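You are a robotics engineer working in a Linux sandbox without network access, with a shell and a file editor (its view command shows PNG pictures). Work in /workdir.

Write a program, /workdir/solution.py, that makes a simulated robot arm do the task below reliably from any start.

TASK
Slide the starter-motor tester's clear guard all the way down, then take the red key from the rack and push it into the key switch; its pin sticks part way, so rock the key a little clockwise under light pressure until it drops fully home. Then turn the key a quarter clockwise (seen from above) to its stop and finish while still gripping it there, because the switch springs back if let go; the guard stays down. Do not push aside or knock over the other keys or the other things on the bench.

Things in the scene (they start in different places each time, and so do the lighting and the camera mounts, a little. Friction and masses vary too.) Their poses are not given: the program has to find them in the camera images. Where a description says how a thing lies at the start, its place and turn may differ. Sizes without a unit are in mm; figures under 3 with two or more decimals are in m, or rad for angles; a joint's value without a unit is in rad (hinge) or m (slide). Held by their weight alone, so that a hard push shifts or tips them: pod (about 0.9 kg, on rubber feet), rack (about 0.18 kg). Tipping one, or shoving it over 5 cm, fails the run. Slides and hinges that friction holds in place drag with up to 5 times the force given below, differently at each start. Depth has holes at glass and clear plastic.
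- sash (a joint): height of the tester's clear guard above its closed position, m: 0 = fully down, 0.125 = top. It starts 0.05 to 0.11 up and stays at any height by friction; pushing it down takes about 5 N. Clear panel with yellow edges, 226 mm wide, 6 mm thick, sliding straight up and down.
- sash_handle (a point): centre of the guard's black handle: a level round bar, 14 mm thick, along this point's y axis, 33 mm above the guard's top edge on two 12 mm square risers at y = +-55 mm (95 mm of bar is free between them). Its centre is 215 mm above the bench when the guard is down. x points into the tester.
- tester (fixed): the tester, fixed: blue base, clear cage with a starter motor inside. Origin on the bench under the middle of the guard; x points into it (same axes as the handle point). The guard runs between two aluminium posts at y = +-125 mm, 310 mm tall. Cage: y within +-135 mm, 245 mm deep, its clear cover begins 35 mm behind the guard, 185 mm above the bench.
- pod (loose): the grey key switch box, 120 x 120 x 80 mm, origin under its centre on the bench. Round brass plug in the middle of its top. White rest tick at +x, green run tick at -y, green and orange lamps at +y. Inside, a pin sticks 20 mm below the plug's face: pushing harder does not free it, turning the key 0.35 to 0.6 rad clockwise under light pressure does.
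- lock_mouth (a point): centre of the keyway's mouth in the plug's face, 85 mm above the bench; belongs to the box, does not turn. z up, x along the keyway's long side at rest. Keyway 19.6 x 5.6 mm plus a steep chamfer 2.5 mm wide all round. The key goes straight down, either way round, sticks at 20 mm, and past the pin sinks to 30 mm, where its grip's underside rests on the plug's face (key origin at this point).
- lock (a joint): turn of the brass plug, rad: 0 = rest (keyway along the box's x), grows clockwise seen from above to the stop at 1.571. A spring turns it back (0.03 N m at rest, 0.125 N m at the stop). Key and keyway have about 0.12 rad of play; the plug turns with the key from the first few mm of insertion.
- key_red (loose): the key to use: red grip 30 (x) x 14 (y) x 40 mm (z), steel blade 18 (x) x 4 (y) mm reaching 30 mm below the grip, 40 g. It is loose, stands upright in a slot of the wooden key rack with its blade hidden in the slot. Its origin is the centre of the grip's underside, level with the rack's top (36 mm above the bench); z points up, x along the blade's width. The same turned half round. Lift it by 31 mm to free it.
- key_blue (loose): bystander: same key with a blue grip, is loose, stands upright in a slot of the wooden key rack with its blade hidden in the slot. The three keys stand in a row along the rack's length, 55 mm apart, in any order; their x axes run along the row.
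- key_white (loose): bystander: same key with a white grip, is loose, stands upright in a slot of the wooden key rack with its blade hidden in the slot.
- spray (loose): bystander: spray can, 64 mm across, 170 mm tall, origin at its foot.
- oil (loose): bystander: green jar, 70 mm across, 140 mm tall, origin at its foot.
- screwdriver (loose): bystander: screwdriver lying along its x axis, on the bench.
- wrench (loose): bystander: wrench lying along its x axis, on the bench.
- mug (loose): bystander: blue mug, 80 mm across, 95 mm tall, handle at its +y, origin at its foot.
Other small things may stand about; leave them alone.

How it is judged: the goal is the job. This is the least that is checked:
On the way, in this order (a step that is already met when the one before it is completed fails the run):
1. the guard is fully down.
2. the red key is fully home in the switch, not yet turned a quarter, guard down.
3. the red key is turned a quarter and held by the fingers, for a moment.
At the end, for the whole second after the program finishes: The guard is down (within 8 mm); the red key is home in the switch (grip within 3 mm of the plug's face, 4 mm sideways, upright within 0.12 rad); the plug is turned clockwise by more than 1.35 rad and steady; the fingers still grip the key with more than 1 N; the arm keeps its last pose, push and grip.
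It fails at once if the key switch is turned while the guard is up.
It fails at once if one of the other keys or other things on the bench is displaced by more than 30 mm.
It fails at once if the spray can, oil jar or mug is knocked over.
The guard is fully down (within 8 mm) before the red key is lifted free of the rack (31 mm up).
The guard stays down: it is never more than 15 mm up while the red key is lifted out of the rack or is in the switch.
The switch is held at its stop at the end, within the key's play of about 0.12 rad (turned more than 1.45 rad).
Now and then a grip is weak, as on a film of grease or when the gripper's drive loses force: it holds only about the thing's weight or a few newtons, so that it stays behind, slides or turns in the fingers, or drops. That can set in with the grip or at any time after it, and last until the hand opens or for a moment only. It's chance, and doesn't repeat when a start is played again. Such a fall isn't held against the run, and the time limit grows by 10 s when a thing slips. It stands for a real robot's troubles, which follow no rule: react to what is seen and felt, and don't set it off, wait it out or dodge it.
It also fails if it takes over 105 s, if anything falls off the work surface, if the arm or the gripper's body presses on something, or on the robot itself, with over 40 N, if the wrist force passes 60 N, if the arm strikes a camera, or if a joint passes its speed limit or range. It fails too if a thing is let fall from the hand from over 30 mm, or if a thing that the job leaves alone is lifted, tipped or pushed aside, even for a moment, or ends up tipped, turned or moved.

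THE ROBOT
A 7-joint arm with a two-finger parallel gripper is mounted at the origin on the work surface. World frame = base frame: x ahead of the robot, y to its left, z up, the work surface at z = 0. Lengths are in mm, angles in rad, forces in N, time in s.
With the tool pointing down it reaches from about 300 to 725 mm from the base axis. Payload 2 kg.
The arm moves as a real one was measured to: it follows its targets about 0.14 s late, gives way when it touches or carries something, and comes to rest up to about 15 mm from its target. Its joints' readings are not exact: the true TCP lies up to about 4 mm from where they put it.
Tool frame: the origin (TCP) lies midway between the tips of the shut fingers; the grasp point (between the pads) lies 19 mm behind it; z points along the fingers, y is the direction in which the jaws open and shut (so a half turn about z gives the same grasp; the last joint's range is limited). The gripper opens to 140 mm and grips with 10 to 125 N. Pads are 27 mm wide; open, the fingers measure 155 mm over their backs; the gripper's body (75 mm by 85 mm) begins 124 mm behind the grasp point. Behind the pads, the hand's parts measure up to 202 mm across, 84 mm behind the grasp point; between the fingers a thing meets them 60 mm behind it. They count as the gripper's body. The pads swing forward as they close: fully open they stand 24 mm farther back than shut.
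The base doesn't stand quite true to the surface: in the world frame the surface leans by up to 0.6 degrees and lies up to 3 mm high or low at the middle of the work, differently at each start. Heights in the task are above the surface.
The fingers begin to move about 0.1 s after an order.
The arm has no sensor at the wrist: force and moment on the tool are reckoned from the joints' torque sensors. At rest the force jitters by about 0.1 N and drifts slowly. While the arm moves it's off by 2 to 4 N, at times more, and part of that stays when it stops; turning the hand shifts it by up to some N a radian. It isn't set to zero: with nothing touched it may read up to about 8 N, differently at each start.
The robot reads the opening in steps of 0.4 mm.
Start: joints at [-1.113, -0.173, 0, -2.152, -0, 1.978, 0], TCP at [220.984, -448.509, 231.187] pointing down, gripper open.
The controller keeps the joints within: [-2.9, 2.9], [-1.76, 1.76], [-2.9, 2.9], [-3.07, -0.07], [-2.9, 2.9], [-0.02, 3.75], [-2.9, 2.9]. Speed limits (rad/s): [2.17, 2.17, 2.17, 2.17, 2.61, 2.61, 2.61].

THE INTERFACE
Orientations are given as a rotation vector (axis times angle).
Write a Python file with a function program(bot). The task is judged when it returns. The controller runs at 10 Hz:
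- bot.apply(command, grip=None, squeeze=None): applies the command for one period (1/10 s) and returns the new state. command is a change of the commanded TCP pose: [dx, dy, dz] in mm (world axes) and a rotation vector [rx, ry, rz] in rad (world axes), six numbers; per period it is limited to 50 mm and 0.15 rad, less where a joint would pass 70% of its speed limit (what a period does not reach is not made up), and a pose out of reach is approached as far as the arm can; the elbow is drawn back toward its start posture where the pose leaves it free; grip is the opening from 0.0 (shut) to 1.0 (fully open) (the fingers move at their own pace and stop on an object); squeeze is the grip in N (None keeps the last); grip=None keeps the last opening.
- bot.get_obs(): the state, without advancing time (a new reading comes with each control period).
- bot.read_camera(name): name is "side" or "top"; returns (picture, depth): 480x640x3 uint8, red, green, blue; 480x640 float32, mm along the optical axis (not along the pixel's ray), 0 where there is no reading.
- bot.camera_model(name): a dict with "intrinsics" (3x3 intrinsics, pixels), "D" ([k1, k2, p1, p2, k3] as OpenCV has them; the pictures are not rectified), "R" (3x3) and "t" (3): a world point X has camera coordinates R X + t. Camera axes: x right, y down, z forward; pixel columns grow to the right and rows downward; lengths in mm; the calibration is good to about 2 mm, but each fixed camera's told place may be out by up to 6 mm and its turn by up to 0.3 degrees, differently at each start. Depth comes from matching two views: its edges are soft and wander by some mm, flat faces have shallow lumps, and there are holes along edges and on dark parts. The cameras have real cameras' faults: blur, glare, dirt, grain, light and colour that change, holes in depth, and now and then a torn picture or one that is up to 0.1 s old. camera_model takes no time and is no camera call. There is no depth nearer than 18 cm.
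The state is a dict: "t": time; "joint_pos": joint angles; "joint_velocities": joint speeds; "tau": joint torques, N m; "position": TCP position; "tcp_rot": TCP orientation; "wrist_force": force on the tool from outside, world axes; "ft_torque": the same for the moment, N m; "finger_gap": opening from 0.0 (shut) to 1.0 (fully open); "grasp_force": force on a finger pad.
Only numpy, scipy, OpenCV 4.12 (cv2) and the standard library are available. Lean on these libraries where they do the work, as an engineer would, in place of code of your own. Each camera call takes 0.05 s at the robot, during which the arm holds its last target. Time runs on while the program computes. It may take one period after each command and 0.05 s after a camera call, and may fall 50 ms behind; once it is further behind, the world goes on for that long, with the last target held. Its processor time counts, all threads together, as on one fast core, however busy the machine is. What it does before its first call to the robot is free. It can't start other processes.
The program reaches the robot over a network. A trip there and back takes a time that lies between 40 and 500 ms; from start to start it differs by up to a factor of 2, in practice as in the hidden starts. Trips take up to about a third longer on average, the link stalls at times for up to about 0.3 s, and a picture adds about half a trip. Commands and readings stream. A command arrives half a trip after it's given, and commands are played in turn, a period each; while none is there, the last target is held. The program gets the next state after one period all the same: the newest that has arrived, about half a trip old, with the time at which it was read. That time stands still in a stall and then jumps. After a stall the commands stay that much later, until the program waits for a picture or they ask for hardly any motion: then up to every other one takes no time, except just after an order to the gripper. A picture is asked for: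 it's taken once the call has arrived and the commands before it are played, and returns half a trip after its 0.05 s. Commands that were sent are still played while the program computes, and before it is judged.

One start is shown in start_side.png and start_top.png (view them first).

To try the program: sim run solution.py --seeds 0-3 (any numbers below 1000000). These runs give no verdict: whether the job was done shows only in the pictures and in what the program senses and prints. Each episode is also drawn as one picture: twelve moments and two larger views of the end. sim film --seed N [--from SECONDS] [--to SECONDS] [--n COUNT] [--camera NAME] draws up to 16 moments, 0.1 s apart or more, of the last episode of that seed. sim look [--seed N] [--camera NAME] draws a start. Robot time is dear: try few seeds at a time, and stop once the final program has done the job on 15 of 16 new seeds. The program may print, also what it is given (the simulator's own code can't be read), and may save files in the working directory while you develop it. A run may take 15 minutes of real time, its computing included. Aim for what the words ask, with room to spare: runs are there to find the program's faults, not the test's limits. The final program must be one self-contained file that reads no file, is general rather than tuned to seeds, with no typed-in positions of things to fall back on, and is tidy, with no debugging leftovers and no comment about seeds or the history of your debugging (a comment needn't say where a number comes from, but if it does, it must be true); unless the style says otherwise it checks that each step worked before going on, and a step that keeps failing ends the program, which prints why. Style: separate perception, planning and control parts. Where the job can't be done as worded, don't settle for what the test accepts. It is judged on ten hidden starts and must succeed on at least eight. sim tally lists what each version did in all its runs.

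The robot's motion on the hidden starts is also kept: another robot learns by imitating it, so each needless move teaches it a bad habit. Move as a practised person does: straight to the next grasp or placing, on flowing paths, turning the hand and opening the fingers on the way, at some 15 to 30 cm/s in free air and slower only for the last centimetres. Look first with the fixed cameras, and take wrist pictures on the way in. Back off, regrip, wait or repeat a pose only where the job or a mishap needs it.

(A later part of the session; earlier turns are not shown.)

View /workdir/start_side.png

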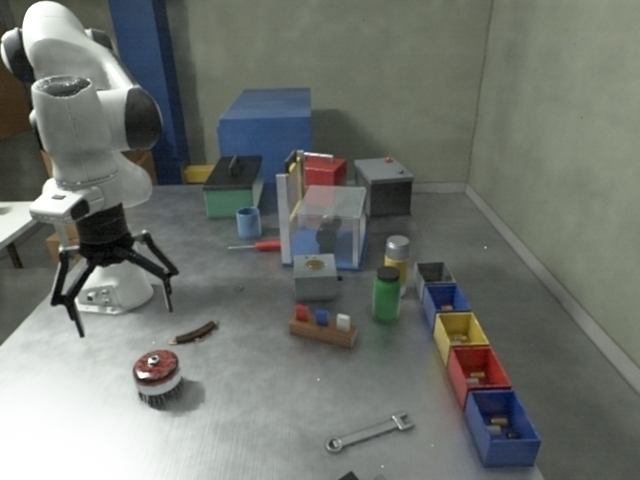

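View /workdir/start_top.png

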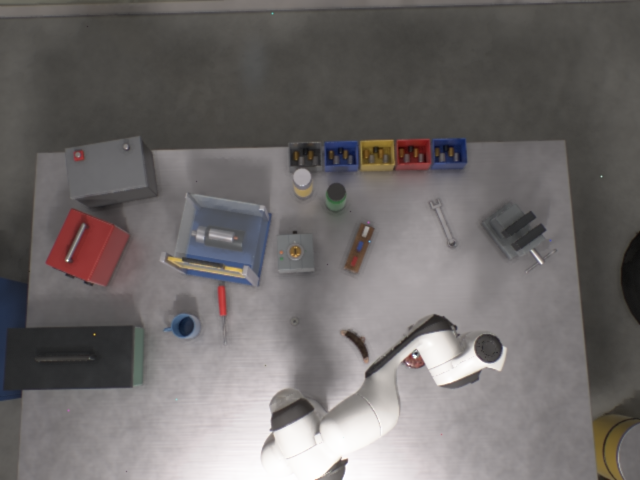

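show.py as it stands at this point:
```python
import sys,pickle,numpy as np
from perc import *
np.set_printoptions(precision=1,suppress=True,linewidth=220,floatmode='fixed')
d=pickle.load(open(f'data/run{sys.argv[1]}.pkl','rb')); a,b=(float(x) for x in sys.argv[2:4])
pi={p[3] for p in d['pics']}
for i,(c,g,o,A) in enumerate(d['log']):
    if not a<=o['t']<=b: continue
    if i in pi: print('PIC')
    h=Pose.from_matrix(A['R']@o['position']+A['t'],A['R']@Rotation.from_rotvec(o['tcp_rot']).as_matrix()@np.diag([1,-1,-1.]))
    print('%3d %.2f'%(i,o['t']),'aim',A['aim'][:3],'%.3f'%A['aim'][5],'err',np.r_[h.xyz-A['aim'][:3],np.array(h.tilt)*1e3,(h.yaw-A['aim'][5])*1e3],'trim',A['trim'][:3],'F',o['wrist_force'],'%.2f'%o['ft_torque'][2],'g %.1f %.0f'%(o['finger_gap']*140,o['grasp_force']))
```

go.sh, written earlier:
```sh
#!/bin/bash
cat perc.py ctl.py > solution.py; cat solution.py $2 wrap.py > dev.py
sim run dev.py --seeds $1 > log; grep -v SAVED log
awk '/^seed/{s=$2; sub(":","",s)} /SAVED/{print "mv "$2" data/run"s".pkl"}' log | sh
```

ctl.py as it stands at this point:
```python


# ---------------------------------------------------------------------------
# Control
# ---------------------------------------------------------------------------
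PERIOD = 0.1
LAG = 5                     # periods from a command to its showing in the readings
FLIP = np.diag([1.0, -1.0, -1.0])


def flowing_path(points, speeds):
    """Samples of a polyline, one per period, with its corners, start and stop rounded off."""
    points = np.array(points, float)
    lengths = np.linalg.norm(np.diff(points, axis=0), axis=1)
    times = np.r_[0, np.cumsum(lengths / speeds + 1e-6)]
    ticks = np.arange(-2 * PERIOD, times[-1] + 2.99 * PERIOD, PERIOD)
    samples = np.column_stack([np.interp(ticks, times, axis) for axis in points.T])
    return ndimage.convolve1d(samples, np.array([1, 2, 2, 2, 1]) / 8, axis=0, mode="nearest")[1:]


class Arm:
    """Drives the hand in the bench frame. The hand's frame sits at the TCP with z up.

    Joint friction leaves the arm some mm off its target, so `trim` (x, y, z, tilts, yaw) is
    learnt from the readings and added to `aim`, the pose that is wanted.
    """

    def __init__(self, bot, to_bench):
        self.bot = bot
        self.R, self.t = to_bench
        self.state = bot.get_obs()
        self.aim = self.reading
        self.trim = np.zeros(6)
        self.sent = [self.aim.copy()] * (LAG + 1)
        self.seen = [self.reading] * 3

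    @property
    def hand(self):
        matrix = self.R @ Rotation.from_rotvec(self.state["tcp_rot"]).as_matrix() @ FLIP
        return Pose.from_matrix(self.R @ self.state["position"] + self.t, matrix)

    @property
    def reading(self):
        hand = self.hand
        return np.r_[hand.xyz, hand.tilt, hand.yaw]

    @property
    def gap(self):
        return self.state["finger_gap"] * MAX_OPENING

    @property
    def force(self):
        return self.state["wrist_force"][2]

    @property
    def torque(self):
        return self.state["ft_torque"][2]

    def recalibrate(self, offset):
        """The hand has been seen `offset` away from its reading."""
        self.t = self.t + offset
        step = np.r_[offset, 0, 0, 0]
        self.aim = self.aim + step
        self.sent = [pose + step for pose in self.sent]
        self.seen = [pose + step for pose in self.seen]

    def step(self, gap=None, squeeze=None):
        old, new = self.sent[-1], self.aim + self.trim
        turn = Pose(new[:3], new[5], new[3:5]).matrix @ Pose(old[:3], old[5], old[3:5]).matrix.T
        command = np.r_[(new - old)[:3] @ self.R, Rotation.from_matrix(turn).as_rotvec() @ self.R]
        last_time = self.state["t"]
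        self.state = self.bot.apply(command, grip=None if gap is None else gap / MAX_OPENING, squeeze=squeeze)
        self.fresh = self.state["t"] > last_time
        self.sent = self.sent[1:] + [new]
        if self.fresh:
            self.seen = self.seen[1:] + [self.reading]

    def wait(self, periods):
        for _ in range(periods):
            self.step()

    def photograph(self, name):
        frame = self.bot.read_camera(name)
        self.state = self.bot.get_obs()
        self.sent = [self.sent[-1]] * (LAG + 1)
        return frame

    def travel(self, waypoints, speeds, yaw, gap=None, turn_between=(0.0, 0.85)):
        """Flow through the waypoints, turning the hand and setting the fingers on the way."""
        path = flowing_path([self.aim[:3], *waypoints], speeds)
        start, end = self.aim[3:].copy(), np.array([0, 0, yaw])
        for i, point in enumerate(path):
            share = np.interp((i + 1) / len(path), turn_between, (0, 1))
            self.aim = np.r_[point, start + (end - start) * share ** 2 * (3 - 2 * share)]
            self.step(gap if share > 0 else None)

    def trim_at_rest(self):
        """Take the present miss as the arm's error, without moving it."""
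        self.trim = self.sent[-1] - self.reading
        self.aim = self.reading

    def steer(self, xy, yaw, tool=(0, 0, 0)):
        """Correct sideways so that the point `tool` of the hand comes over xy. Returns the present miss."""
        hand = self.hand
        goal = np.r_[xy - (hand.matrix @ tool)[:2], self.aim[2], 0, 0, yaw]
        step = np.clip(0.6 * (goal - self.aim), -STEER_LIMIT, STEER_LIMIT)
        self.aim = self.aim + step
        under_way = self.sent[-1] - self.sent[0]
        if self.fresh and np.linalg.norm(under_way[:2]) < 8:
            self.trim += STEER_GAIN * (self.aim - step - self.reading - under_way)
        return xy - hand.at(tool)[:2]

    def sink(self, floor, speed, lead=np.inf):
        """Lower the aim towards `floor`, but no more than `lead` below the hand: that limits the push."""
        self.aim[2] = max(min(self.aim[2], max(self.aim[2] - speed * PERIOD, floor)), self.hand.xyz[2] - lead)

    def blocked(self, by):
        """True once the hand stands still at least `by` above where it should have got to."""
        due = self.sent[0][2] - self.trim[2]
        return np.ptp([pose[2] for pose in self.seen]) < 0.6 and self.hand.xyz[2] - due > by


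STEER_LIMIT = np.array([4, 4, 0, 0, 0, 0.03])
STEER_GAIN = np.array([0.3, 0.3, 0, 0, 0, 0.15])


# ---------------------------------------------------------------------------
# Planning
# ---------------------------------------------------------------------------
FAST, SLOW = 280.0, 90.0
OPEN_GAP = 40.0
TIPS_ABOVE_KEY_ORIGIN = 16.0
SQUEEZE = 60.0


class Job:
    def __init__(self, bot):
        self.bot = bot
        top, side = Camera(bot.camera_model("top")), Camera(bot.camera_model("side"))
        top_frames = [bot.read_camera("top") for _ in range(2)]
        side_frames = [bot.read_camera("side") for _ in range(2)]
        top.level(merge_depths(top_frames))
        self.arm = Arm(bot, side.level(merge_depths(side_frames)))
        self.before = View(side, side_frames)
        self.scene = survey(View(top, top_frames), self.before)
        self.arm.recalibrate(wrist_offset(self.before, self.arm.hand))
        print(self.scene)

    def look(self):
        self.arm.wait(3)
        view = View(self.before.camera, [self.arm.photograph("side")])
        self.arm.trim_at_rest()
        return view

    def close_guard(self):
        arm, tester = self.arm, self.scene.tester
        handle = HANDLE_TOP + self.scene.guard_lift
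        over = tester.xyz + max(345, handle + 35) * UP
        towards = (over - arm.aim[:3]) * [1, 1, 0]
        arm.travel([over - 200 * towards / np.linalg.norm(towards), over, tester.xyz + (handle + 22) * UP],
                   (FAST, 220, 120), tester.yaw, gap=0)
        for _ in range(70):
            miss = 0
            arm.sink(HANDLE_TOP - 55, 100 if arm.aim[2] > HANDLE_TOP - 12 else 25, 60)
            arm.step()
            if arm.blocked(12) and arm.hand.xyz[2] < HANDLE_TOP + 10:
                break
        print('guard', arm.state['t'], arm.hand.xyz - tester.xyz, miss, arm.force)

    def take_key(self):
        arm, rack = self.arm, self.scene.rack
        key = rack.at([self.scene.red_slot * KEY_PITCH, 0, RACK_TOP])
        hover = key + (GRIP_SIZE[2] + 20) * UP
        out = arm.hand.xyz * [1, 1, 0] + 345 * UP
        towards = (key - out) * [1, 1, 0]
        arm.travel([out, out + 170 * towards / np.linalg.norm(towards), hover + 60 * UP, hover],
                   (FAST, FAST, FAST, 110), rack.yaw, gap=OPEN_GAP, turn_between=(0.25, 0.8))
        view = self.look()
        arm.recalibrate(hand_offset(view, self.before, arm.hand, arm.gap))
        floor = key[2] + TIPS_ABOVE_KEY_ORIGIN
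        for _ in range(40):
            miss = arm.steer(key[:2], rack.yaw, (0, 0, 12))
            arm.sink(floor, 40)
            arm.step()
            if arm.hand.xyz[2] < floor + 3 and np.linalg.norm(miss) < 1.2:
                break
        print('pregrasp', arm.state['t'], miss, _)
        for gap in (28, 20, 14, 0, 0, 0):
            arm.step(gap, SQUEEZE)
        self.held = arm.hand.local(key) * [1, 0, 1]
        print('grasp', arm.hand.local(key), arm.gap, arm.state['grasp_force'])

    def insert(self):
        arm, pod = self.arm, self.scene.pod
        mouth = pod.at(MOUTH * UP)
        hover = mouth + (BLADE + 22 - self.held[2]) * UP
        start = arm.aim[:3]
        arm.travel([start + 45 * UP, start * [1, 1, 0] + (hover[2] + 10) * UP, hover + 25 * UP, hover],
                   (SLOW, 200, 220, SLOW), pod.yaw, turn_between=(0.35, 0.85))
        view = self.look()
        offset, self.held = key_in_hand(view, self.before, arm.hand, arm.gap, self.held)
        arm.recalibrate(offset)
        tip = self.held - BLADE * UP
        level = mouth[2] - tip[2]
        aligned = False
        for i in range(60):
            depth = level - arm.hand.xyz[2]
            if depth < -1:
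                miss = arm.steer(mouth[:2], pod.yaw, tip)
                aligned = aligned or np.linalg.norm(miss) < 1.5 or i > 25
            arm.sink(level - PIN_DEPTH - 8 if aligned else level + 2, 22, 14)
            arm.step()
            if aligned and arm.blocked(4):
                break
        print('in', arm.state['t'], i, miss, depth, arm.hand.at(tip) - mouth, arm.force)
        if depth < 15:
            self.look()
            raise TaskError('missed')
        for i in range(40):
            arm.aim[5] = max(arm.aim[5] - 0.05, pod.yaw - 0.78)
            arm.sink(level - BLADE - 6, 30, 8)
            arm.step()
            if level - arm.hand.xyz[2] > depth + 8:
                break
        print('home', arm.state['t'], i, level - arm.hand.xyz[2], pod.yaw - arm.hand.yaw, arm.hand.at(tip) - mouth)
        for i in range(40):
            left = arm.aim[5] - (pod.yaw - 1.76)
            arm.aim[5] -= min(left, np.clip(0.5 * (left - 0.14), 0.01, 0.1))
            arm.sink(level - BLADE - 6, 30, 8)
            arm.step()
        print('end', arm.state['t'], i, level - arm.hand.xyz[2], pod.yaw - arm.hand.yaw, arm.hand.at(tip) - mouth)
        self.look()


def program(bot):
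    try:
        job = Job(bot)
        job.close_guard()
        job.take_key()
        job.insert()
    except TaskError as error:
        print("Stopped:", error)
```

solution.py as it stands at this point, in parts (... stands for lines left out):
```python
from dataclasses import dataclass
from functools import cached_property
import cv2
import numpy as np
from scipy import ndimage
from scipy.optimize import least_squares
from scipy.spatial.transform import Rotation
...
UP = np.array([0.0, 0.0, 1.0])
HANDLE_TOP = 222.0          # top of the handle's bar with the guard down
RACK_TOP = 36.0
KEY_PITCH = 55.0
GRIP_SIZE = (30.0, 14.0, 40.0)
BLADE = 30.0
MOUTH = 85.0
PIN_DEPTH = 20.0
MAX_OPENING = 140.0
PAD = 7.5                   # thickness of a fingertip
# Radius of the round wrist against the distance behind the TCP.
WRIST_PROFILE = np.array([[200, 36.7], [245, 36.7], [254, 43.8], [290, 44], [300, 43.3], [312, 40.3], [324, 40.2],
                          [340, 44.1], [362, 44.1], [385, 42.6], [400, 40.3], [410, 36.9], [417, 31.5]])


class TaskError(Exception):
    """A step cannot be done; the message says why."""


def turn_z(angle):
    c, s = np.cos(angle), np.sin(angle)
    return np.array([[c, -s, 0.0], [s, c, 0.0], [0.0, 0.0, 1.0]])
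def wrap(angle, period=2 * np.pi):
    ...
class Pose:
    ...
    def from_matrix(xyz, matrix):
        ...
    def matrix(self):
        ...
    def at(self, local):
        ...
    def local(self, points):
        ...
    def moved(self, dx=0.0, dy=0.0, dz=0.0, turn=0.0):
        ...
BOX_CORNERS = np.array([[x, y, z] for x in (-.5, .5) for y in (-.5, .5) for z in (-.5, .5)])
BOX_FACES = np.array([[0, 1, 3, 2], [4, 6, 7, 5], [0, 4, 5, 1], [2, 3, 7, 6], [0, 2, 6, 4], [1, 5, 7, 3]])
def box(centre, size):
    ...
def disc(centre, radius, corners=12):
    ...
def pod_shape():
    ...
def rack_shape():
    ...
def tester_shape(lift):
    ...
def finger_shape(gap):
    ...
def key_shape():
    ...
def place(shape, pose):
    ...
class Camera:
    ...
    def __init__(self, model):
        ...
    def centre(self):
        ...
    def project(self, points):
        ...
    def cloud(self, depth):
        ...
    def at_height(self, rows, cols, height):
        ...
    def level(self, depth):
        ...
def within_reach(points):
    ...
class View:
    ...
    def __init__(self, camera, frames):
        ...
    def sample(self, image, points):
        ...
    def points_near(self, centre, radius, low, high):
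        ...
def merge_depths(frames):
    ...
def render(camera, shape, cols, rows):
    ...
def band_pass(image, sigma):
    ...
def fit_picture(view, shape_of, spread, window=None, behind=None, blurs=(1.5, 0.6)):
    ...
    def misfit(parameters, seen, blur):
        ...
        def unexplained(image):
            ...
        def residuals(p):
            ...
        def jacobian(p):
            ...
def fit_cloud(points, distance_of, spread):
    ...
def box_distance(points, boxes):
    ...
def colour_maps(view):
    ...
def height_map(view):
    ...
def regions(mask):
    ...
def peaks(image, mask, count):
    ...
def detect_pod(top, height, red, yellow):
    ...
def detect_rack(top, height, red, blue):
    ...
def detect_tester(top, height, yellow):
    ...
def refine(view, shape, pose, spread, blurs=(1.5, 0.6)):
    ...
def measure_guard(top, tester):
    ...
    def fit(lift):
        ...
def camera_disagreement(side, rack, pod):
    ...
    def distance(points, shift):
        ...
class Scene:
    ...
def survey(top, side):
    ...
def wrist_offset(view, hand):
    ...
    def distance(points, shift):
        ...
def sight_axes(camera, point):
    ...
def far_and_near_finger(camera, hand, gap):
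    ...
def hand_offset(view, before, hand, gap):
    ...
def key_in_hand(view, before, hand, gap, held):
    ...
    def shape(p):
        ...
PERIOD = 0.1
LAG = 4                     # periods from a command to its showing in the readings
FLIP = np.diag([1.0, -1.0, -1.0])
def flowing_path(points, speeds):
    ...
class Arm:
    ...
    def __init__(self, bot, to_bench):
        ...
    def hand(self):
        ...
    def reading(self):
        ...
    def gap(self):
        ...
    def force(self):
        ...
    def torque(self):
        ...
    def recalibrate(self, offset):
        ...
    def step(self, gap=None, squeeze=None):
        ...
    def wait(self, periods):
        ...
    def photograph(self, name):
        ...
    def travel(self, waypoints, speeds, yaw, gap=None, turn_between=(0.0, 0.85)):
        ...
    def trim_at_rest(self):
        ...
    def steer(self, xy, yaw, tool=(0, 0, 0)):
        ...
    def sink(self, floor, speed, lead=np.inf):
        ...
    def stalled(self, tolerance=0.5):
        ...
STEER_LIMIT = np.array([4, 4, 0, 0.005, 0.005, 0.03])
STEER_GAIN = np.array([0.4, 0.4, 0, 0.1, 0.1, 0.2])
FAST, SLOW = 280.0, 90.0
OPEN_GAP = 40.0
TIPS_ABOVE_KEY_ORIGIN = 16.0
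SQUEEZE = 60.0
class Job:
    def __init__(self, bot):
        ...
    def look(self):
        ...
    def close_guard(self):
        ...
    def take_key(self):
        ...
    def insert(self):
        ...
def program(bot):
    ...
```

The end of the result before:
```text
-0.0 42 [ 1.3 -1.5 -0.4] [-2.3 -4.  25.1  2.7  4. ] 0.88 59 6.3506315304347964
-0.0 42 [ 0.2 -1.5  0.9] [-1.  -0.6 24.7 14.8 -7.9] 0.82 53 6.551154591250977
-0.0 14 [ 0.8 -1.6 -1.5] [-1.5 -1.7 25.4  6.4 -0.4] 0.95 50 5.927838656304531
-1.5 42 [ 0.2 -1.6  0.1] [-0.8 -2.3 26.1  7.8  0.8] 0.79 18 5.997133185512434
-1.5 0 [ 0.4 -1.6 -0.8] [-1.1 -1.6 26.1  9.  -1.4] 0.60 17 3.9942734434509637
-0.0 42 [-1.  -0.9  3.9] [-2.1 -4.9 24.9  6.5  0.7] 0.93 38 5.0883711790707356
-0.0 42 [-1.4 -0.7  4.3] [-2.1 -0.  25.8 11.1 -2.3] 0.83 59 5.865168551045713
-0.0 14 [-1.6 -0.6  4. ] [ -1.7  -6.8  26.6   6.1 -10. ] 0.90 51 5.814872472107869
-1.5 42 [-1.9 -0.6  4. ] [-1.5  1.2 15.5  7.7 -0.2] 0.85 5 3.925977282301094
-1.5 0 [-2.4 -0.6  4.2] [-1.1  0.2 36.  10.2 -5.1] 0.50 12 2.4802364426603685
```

```bash
cd /workdir; python3 - <<'E'
s=open('perc.py').read()
s=s.replace("(22, PAD, 70)","(25, PAD, 70)").replace("PAD = 7.5 ","PAD = 7.0 ")
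a=s.index('WRIST_PROFILE ='); b=s.index('class TaskError')
s=s[:a]+'''WRIST_PROFILE = np.array([[202, 36.7], [247, 36.7], [256, 43.8], [292, 44], [302, 43.3], [314, 40.3], [326, 40.2],
                          [342, 44.1], [364, 44.1], [387, 42.6], [402, 40.3], [412, 36.9], [419, 31.5]])


'''+s[b:]
open('perc.py','w').write(s)
E
sed -i 's/        print(self.scene)//' ctl.py
./go.sh 1-3; python3 show.py 1 12 100 | cut -c1-170 | awk 'NR%2==0 || /PIC/'; sim tally
```

```text
seed 1: ran (30.84 s, 1.33 s of it while the program computed)
  peaks (forces smoothed over 0.04 s; joint_speed as a share of its limit): {'wrist_N': 23.54, 'joint_speed': 0.38}
  printed:
    guard 8.1333 [  4.75702175  -1.52839992 224.02703132] 0 12.747140373097658
    hand [-0.5 -1.6 -2.6] [-1.9  4.2] 0.72
    pregrasp 14.2667 [0.15294763 0.18597119] 14
    grasp [  0.15705459  -0.1902231  -16.82791208] 14.134 0.116080641746521
    key [ 1.5 -1.  -0.7] [-1.2  0.6] 0.89
    in 20.8 23 [-1.80837054 -0.06908747] 19.032618578393183 [  2.15712204  -1.1334633  -19.03993193] 5.362311666513405
    home 24.8 39 20.21280891586612 0.7681372229906862 [  1.97483917  -0.97426758 -20.21123597]
    end 28.8 39 20.273651407396486 1.739933685536609 [  1.68040205  -0.95338948 -20.27313313]
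seed 2: ran (31.97 s, 1.35 s of it while the program computed)
  peaks (forces smoothed over 0.04 s; joint_speed as a share of its limit): {'wrist_N': 22.24, 'joint_speed': 0.38}
  printed:
    guard 8.35 [ -9.27101012  -3.7240012  220.33067708] 0 10.849812288652275
    hand [-0.6  0.6  3.3] [0. 0.] 0.83
    pregrasp 15.2583 [-0.52423254 -1.02488529] 26
    grasp [ -0.03450091  -0.28442932 -16.56254457] 14.134 1.0479072388261557
    key [-0.4 -0.7 -3. ] [0.9 4.8] 0.95
    in 21.85 27 [ 1.29516728 -0.08855504] 17.496472892183988 [  0.59636199  -1.05749769 -17.51291401] -0.6202168267289565
    home 25.85 39 20.430510405686263 0.7739861963948864 [-5.81890984e-04 -5.24641916e-01 -2.04262376e+01]
    end 29.8417 39 20.69765730829657 1.7451829099967886 [  1.25212868  -0.58575764 -20.69379057]
seed 3: ran (30.07 s, 1.06 s of it while the program computed)
  peaks (forces smoothed over 0.04 s; joint_speed as a share of its limit): {'wrist_N': 22.92, 'joint_speed': 0.38}
  printed:
    guard 7.3167 [ -0.2726425    0.5755134  226.58236198] 0 16.71979425025468
    hand [-0.9 -0.8  0.6] [-0.6 -1.9] 0.68
    pregrasp 13.1 [0.20193163 0.16116941] 13
    grasp [  0.39134125  -0.03206151 -16.42939946] 14.134 0.6323624588549137
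    key [-0.1 -1.3  4. ] [-0.9 -6.3] 0.87
    in 20.0417 27 [-8.96677207e-01 -6.48440022e-06] 23.01878199851744 [  4.34334734   0.10905683 -23.01533945] 2.0935768860884365
    home 24.0417 39 28.596665863468914 0.7743867223042766 [  1.79526698  -3.19616979 -28.59597074]
    end 28.0417 39 31.05555869171465 1.7446473227641195 [ -1.70047563  -2.44907366 -31.05685543]
seed 1 drawn, picture: /workdir/pics/film_18_1.png
seed 2 drawn, picture: /workdir/pics/film_18_2.png
seed 3 drawn, picture: /workdir/pics/film_18_3.png
3 run
 96 12.09 aim [ 446.9 -297.5   96.0] -0.190 err [ -1.4  -0.3  14.1 -11.9  14.9  -5.9] trim [0.0 0.0 0.0] F [ 2.2  0.4 -0.4] 0.10 g 40.1 0
 98 12.32 aim [ 446.9 -297.5   96.0] -0.190 err [ -1.7   0.4   0.8 -11.5  18.8  -5.2] trim [0.0 0.0 0.0] F [ 2.4 -0.6 -1.2] 0.05 g 40.1 0
PIC
101 12.95 aim [ 446.1 -297.8   89.1] -0.191 err [-3.0 -1.4  8.0 -8.7 16.6 -5.3] trim [ 1.4 -0.2  0.5] F [1.3 1.3 0.4] 0.14 g 40.1 0
103 13.16 aim [ 446.6 -297.6   81.1] -0.190 err [-2.1 -0.9 15.6 -9.6 14.6 -3.8] trim [ 1.3 -0.2  0.5] F [ 0.8 -0.3 -0.5] 0.01 g 40.1 0
105 13.36 aim [ 446.7 -297.6   73.1] -0.190 err [ -0.3   0.2  17.6 -11.3  13.4   0.4] trim [ 0.3 -0.7  0.5] F [ 3.3 -0.2 -0.4] 0.11 g 40.1 0
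107 13.56 aim [ 446.7 -297.6   65.1] -0.190 err [ -0.4  -0.0  16.3 -11.8  15.2   0.8] trim [ 0.5 -0.8  0.5] F [ 3.2  0.3 -2.0] 0.16 g 40.1 0
109 13.75 aim [ 446.7 -297.6   57.1] -0.190 err [ -1.1  -0.8  16.1 -11.7  15.9   0.0] trim [ 1.2 -0.3  0.5] F [ 2.9  1.9 -2.2] 0.24 g 40.1 0
111 13.96 aim [ 446.7 -297.6   52.0] -0.190 err [ -0.9  -0.8  13.2 -11.7  15.6  -0.1] trim [ 1.4 -0.0  0.5] F [ 1.9  1.2 -0.8] 0.15 g 40.1 0
113 14.17 aim [ 446.7 -297.6   52.0] -0.190 err [ -0.2  -0.2   5.2 -11.5  15.7   1.3] trim [ 1.3 -0.1  0.5] F [ 2.8  1.6 -0.6] 0.22 g 40.1 0
115 14.36 aim [ 446.7 -297.6   52.0] -0.190 err [ -0.1   0.2   1.2 -10.2  16.9   2.0] trim [ 1.2 -0.2  0.5] F [ 1.0  0.4 -2.0] 0.07 g 40.1 0
117 14.57 aim [ 446.7 -297.6   52.0] -0.190 err [ 0.0  0.2  1.0 -8.9 15.9  1.2] trim [ 1.2 -0.2  0.5] F [ 1.0  0.8 -2.2] 0.09 g 40.1 0
119 14.75 aim [ 446.7 -297.6   52.0] -0.190 err [ 0.2  0.4  0.9 -7.7 15.1  0.8] trim [ 1.2 -0.2  0.5] F [ 1.7  0.9 -1.8] 0.14 g 20.2 0
121 14.97 aim [ 446.7 -297.6   53.1] -0.190 err [ 0.8  0.2 -0.0 -7.3 12.9  0.3] trim [ 1.2 -0.2  0.5] F [0.3 1.7 0.1] 0.12 g 11.5 59
123 15.17 aim [ 446.7 -297.6   62.1] -0.190 err [ 0.7  0.2 -9.1 -6.2 12.3 -0.3] trim [ 1.2 -0.2  0.5] F [0.1 0.5 3.9] 0.07 g 11.5 60
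125 15.35 aim [ 446.7 -297.6   79.0] -0.190 err [  0.8   0.1 -25.9  -5.4  11.5  -0.9] trim [ 1.2 -0.2  0.5] F [ 0.8  0.2 -0.3] 0.09 g 11.5 60
127 15.53 aim [ 446.7 -297.6  102.5] -0.190 err [  1.8   0.2 -47.4  -5.3   9.1  -0.4] trim [ 1.2 -0.2  0.5] F [ 1.8  0.6 -3.8] 0.15 g 11.5 59
129 15.74 aim [ 447.6 -296.1  135.5] -0.190 err [  1.4  -1.1 -66.2  -1.2   9.5  -1.4] trim [ 1.2 -0.2  0.5] F [ 0.6  1.6 -3.0] 0.18 g 11.5 59
131 15.96 aim [ 457.0 -280.5  159.9] -0.187 err [ -6.5 -15.9 -63.6   2.7   6.2  -3.7] trim [ 1.2 -0.2  0.5] F [ 1.9  1.4 -2.6] 0.18 g 11.5 59
133 16.14 aim [ 476.8 -247.6  167.0] -0.173 err [-23.2 -45.3 -39.8   5.5   1.9 -11.2] trim [ 1.2 -0.2  0.5] F [ 2.0 -1.2 -2.1] 0.03 g 11.5 59
135 16.37 aim [ 499.4 -209.9  169.4] -0.150 err [-34.7 -65.4 -13.5   5.5  -5.9 -18.2] trim [ 1.2 -0.2  0.5] F [ 1.4 -1.8 -0.4] 0.01 g 11.5 59
137 16.57 aim [ 522.1 -172.3  171.8] -0.124 err [-37.3 -67.9  -9.9   4.9  -8.5 -26.9] trim [ 1.2 -0.2  0.5] F [ 2.2  1.1 -0.3] 0.16 g 11.5 59
139 16.77 aim [ 544.7 -134.6  174.2] -0.098 err [-40.3 -66.0  -9.3   3.9 -11.7 -28.4] trim [ 1.2 -0.2  0.5] F [ 2.5  0.3 -3.0] 0.09 g 11.5 59
141 16.97 aim [567.3 -97.2 176.4] -0.077 err [-43.2 -65.2  -6.2   3.0 -18.0 -22.9] trim [ 1.2 -0.2  0.5] F [ 1.5 -1.0 -1.3] -0.01 g 11.5 59
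143 17.17 aim [583.7 -69.8 173.3] -0.065 err [-38.6 -55.6   0.1   5.6 -22.9 -10.7] trim [ 1.2 -0.2  0.5] F [ 2.9  2.6 -0.4] 0.31 g 11.5 59
145 17.33 aim [589.0 -61.0 162.2] -0.063 err [-25.8 -33.4  12.2  10.7 -25.6   4.1] trim [ 1.2 -0.2  0.5] F [ 2.4  1.3 -2.4] 0.15 g 11.5 59
147 17.52 aim [589.0 -61.0 154.6] -0.063 err [-10.3  -6.3  16.9  17.2 -26.2  15.0] trim [ 1.2 -0.2  0.5] F [ 2.8  1.1 -1.2] 0.09 g 11.5 59
149 17.76 aim [589.0 -61.0 153.8] -0.063 err [ -5.7   5.1   4.7  23.6 -12.9  17.9] trim [ 1.2 -0.2  0.5] F [ 1.8  2.9 -1.5] 0.26 g 11.5 59
151 17.97 aim [589.0 -61.0 153.8] -0.063 err [-4.8  3.3 -2.7 25.1 -9.1 14.3] trim [ 1.2 -0.2  0.5] F [ 1.3  1.3 -2.9] 0.14 g 11.5 59
PIC
152 18.49 aim [587.0 -61.0 148.2] -0.058 err [-2.2  1.8  2.2 22.8 -8.9  8.7] trim [ 5.8 -2.8  3.8] F [ 1.2  0.1 -0.9] 0.05 g 11.5 59
154 18.70 aim [588.2 -61.9 143.8] -0.063 err [-3.3  2.2  6.6 22.5 -9.4 12.4] trim [ 5.8 -2.9  3.8] F [ 2.1  0.9 -1.0] 0.11 g 11.5 59
156 18.88 aim [588.4 -62.0 139.4] -0.063 err [ -2.5   0.3   9.5  21.5 -11.1   7.4] trim [ 5.5 -2.3  3.8] F [ 2.5 -0.6 -1.2] 0.04 g 11.5 59
158 19.08 aim [588.4 -62.0 135.0] -0.063 err [ -1.3  -0.7   9.7  21.2 -10.8   4.8] trim [ 5.5 -1.6  3.8] F [ 2.4 -0.5 -1.8] 0.04 g 11.5 59
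160 19.30 aim [588.4 -62.0 130.6] -0.063 err [  0.0  -0.1   9.4  20.9 -10.0   5.3] trim [ 5.9 -1.8  3.8] F [ 3.4  1.1 -2.8] 0.19 g 11.5 59
162 19.49 aim [588.4 -61.9 126.2] -0.063 err [ 1.2  0.3 10.2 20.5 -9.9  5.2] trim [ 5.6 -2.2  3.8] F [ 2.5 -0.6 -1.0] 0.02 g 11.5 59
164 19.70 aim [588.4 -61.9 121.8] -0.063 err [ 2.3 -0.3 10.5 19.9 -9.7  4.1] trim [ 4.7 -2.1  3.8] F [-0.2  0.2 -1.1] 0.02 g 11.5 59
166 19.89 aim [588.4 -61.9 117.4] -0.063 err [ 2.6 -1.0 11.2 19.6 -7.6  3.2] trim [ 4.7 -2.1  3.8] F [ 1.6  0.3 -1.6] 0.10 g 11.5 59
168 20.09 aim [588.4 -61.9 113.0] -0.063 err [ 2.1 -1.0 11.7 19.0 -6.0  3.0] trim [ 4.7 -2.1  3.8] F [ 1.2  0.8 -2.9] 0.10 g 11.5 59
170 20.30 aim [588.4 -61.9 108.6] -0.063 err [ 2.1 -1.1 11.1 18.5 -5.9  3.0] trim [ 4.7 -2.1  3.8] F [ 1.7  0.9 -3.2] 0.13 g 11.5 59
172 20.49 aim [588.4 -61.9 104.2] -0.063 err [ 2.2 -1.0 11.2 18.0 -5.6  3.2] trim [ 4.7 -2.1  3.8] F [ 2.0  0.0 -2.1] 0.06 g 11.5 59
174 20.69 aim [588.4 -61.9 103.8] -0.063 err [ 2.3 -1.0  9.0 17.4 -6.0  3.4] trim [ 4.7 -2.1  3.8] F [ 0.4 -1.3  5.0] -0.03 g 11.5 60
176 20.90 aim [588.4 -61.9 104.8] -0.113 err [ 2.3 -1.0  8.0 16.6 -5.9 53.7] trim [ 4.7 -2.1  3.8] F [ 0.3 -1.3  4.9] -0.07 g 11.5 60
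178 21.10 aim [588.4 -61.9 104.8] -0.213 err [  2.3  -1.0   8.0  15.9  -5.7 147.8] trim [ 4.7 -2.1  3.8] F [ 1.2 -0.9  4.3] 0.01 g 11.5 60
180 21.29 aim [588.4 -61.9 104.7] -0.313 err [  2.3  -0.6   8.0  14.2  -5.4 180.1] trim [ 4.7 -2.1  3.8] F [0.5 3.6 4.4] 0.29 g 11.5 60
182 21.50 aim [588.4 -61.9 104.7] -0.413 err [  2.4  -0.2   8.0  11.7  -5.1 182.9] trim [ 4.7 -2.1  3.8] F [0.3 2.8 5.1] 0.24 g 11.5 60
184 21.70 aim [588.4 -61.9 104.6] -0.513 err [  2.3  -0.2   8.0   9.5  -4.8 185.3] trim [ 4.7 -2.1  3.8] F [-1.0  1.5  3.4] 0.08 g 11.5 60
186 21.88 aim [588.4 -61.9 104.6] -0.613 err [  2.3  -0.2   8.0   7.7  -4.5 199.0] trim [ 4.7 -2.1  3.8] F [1.2 1.0 2.1] 0.15 g 11.5 60
188 22.09 aim [588.4 -61.9 104.4] -0.713 err [  2.3  -0.2   7.7   7.0  -5.0 191.2] trim [ 4.7 -2.1  3.8] F [1.7 1.4 1.4] 0.21 g 11.5 60
190 22.30 aim [588.4 -61.9 103.8] -0.813 err [  2.3  -0.2   7.9   7.0  -5.3 187.4] trim [ 4.7 -2.1  3.8] F [0.9 0.5 1.7] 0.14 g 11.5 60
192 22.48 aim [588.4 -61.9 103.8] -0.843 err [  2.3  -0.2   8.0   7.0  -5.3 125.9] trim [ 4.7 -2.1  3.8] F [ 1.2 -0.2  1.3] 0.13 g 11.5 60
194 22.70 aim [588.4 -61.9 103.7] -0.843 err [ 2.2 -0.2  8.0  6.7 -5.3 36.7] trim [ 4.7 -2.1  3.8] F [1.5 0.1 0.5] 0.21 g 11.5 60
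196 22.88 aim [588.4 -61.9 103.7] -0.843 err [ 2.2 -0.2  8.0  6.8 -5.4 17.2] trim [ 4.7 -2.1  3.8] F [2.1 0.1 2.1] 0.23 g 11.5 60
198 23.10 aim [588.4 -61.9 103.6] -0.843 err [ 2.2 -0.2  8.0  6.8 -5.5 13.6] trim [ 4.7 -2.1  3.8] F [0.9 1.0 2.6] 0.18 g 11.5 60
200 23.29 aim [588.4 -61.9 103.6] -0.843 err [ 2.2 -0.2  8.0  6.8 -5.5 13.0] trim [ 4.7 -2.1  3.8] F [1.2 0.8 2.5] 0.20 g 11.5 60
202 23.51 aim [588.4 -61.9 103.6] -0.843 err [ 2.2 -0.2  8.0  6.8 -5.5 12.7] trim [ 4.7 -2.1  3.8] F [1.1 0.8 2.6] 0.20 g 11.5 60
204 23.70 aim [588.4 -61.9 103.6] -0.843 err [ 2.2 -0.2  8.0  6.8 -5.5 12.6] trim [ 4.7 -2.1  3.8] F [1.3 0.9 2.4] 0.25 g 11.5 60
206 23.90 aim [588.4 -61.9 103.6] -0.843 err [ 2.2 -0.2  8.0  6.8 -5.5 12.4] trim [ 4.7 -2.1  3.8] F [1.4 0.7 2.4] 0.21 g 11.5 60
208 24.09 aim [588.4 -61.9 103.6] -0.843 err [ 2.2 -0.2  8.0  6.8 -5.5 12.3] trim [ 4.7 -2.1  3.8] F [1.3 0.7 2.2] 0.21 g 11.5 60
210 24.30 aim [588.4 -61.9 103.6] -0.843 err [ 2.2 -0.2  8.0  6.8 -5.5 12.2] trim [ 4.7 -2.1  3.8] F [1.2 0.8 2.4] 0.21 g 11.5 60
212 24.49 aim [588.4 -61.9 103.6] -0.843 err [ 2.2 -0.2  8.0  6.8 -5.5 12.0] trim [ 4.7 -2.1  3.8] F [1.1 0.9 2.2] 0.21 g 11.5 60
214 24.70 aim [588.4 -61.9 103.6] -0.843 err [ 2.2 -0.2  8.0  6.8 -5.5 11.9] trim [ 4.7 -2.1  3.8] F [1.2 1.0 2.2] 0.23 g 11.5 60
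216 24.91 aim [588.4 -61.9 103.6] -0.943 err [  2.2  -0.2   8.0   6.8  -5.5 111.8] trim [ 4.7 -2.1  3.8] F [1.2 0.8 2.3] 0.21 g 11.5 60
218 25.10 aim [588.4 -61.9 103.6] -1.143 err [  2.2  -0.2   8.0   6.8  -5.5 299.1] trim [ 4.7 -2.1  3.8] F [2.5 1.2 1.5] 0.35 g 11.5 60
220 25.31 aim [588.4 -61.9 103.6] -1.343 err [  2.2  -0.3   8.0   6.8  -5.5 345.8] trim [ 4.7 -2.1  3.8] F [ 0.5 -1.0  1.9] 0.18 g 11.5 60
222 25.50 aim [588.4 -61.9 103.6] -1.543 err [  2.2  -0.3   8.0   6.6  -5.4 362.1] trim [ 4.7 -2.1  3.8] F [-0.7 -1.3  0.4] 0.14 g 11.5 60
224 25.69 aim [588.4 -61.9 103.6] -1.648 err [  2.2  -0.3   8.0   6.3  -5.4 277.3] trim [ 4.7 -2.1  3.8] F [ 0.1 -0.3  0.8] 0.24 g 11.5 60
226 25.90 aim [588.4 -61.9 103.6] -1.676 err [  2.1  -0.3   8.0   5.8  -5.3 124.1] trim [ 4.7 -2.1  3.8] F [-3.6 -1.2  0.3] -0.03 g 11.5 60
228 26.09 aim [588.4 -61.9 103.6] -1.696 err [ 2.1 -0.3  8.0  6.1 -5.3 65.4] trim [ 4.7 -2.1  3.8] F [-3.0 -4.3  0.3] 0.13 g 11.5 60
230 26.30 aim [588.4 -61.9 103.6] -1.716 err [ 2.1 -0.3  8.0  6.3 -5.4 52.2] trim [ 4.7 -2.1  3.8] F [-2.3 -3.4  0.7] 0.18 g 11.5 60
232 26.50 aim [588.4 -61.9 103.6] -1.736 err [ 2.1 -0.3  8.0  6.3 -5.4 50.4] trim [ 4.7 -2.1  3.8] F [-3.1 -3.1 -0.4] 0.14 g 11.5 60
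234 26.70 aim [588.4 -61.9 103.6] -1.756 err [ 2.1 -0.3  8.0  6.3 -5.3 50.0] trim [ 4.7 -2.1  3.8] F [-3.2 -2.8  2.0] 0.12 g 11.5 60
236 26.80 aim [588.4 -61.9 103.6] -1.776 err [ 2.1 -0.3  8.0  6.3 -5.4 59.8] trim [ 4.7 -2.1  3.8] F [-3.1 -4.0  2.2] 0.18 g 11.5 60
238 27.06 aim [588.4 -61.9 103.6] -1.796 err [ 2.1 -0.3  8.0  6.3 -5.3 53.9] trim [ 4.7 -2.1  3.8] F [-3.1 -2.8  1.1] 0.15 g 11.5 60
240 27.30 aim [588.4 -61.9 103.6] -1.816 err [ 2.1 -0.3  8.0  6.3 -5.3 51.7] trim [ 4.7 -2.1  3.8] F [-3.7 -3.1 -0.5] 0.13 g 11.5 60
242 27.50 aim [588.4 -61.9 103.6] -1.823 err [ 2.1 -0.3  8.0  6.3 -5.3 40.5] trim [ 4.7 -2.1  3.8] F [-4.3 -3.3 -0.3] 0.19 g 11.5 60
244 27.67 aim [588.4 -61.9 103.6] -1.823 err [ 2.1 -0.3  8.0  6.3 -5.3 27.3] trim [ 4.7 -2.1  3.8] F [-4.0 -2.8  1.4] 0.26 g 11.5 60
246 27.90 aim [588.4 -61.9 103.6] -1.823 err [ 2.1 -0.3  8.0  6.3 -5.3 21.4] trim [ 4.7 -2.1  3.8] F [-3.5 -2.2  1.7] 0.28 g 11.5 60
248 28.09 aim [588.4 -61.9 103.6] -1.823 err [ 2.1 -0.2  8.0  6.4 -5.3 20.8] trim [ 4.7 -2.1  3.8] F [-3.3 -2.5  1.8] 0.32 g 11.5 60
250 28.29 aim [588.4 -61.9 103.6] -1.823 err [ 2.1 -0.2  8.0  6.4 -5.3 20.6] trim [ 4.7 -2.1  3.8] F [-3.0 -2.9  1.7] 0.35 g 11.5 60
252 28.48 aim [588.4 -61.9 103.6] -1.823 err [ 2.1 -0.2  8.0  6.4 -5.3 20.4] trim [ 4.7 -2.1  3.8] F [-3.0 -3.4  1.7] 0.38 g 11.5 60
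254 28.71 aim [588.4 -61.9 103.6] -1.823 err [ 2.1 -0.2  8.0  6.5 -5.3 20.2] trim [ 4.7 -2.1  3.8] F [-3.1 -3.5  1.4] 0.37 g 11.5 60
256 28.90 aim [588.4 -61.9 103.6] -1.823 err [ 2.1 -0.2  8.0  7.0 -5.4 19.9] trim [ 4.7 -2.1  3.8] F [-3.0 -3.3  1.5] 0.39 g 11.5 60
258 29.10 aim [588.4 -61.9 103.6] -1.823 err [ 2.1 -0.2  8.0  7.6 -5.4 19.7] trim [ 4.7 -2.1  3.8] F [-2.7 -2.9  1.7] 0.38 g 11.5 60
version 1, grab.py: 2 runs, on seeds 0-1; peak wrist force 0 N, highest fall 0 mm, largest shift of a thing to be left alone 0 mm
version 2, grab.py: 10 runs, on seeds 2-11; peak wrist force 0 N, highest fall 0 mm, largest shift of a thing to be left alone 0 mm
version 3, dyn.py: 2 runs, on seeds 0-1; peak wrist force 1 N, highest fall 0 mm, largest shift of a thing to be left alone 0 mm
version 4, dev.py: 1 runs, on seeds 0; peak wrist force 21 N, highest fall 0 mm, largest shift of a thing to be left alone 0 mm
version 5, dev.py: 3 runs, on seeds 1-3; peak wrist force 24 N, highest fall 0 mm, largest shift of a thing to be left alone 2 mm
The program as it stands hasn't run.
```

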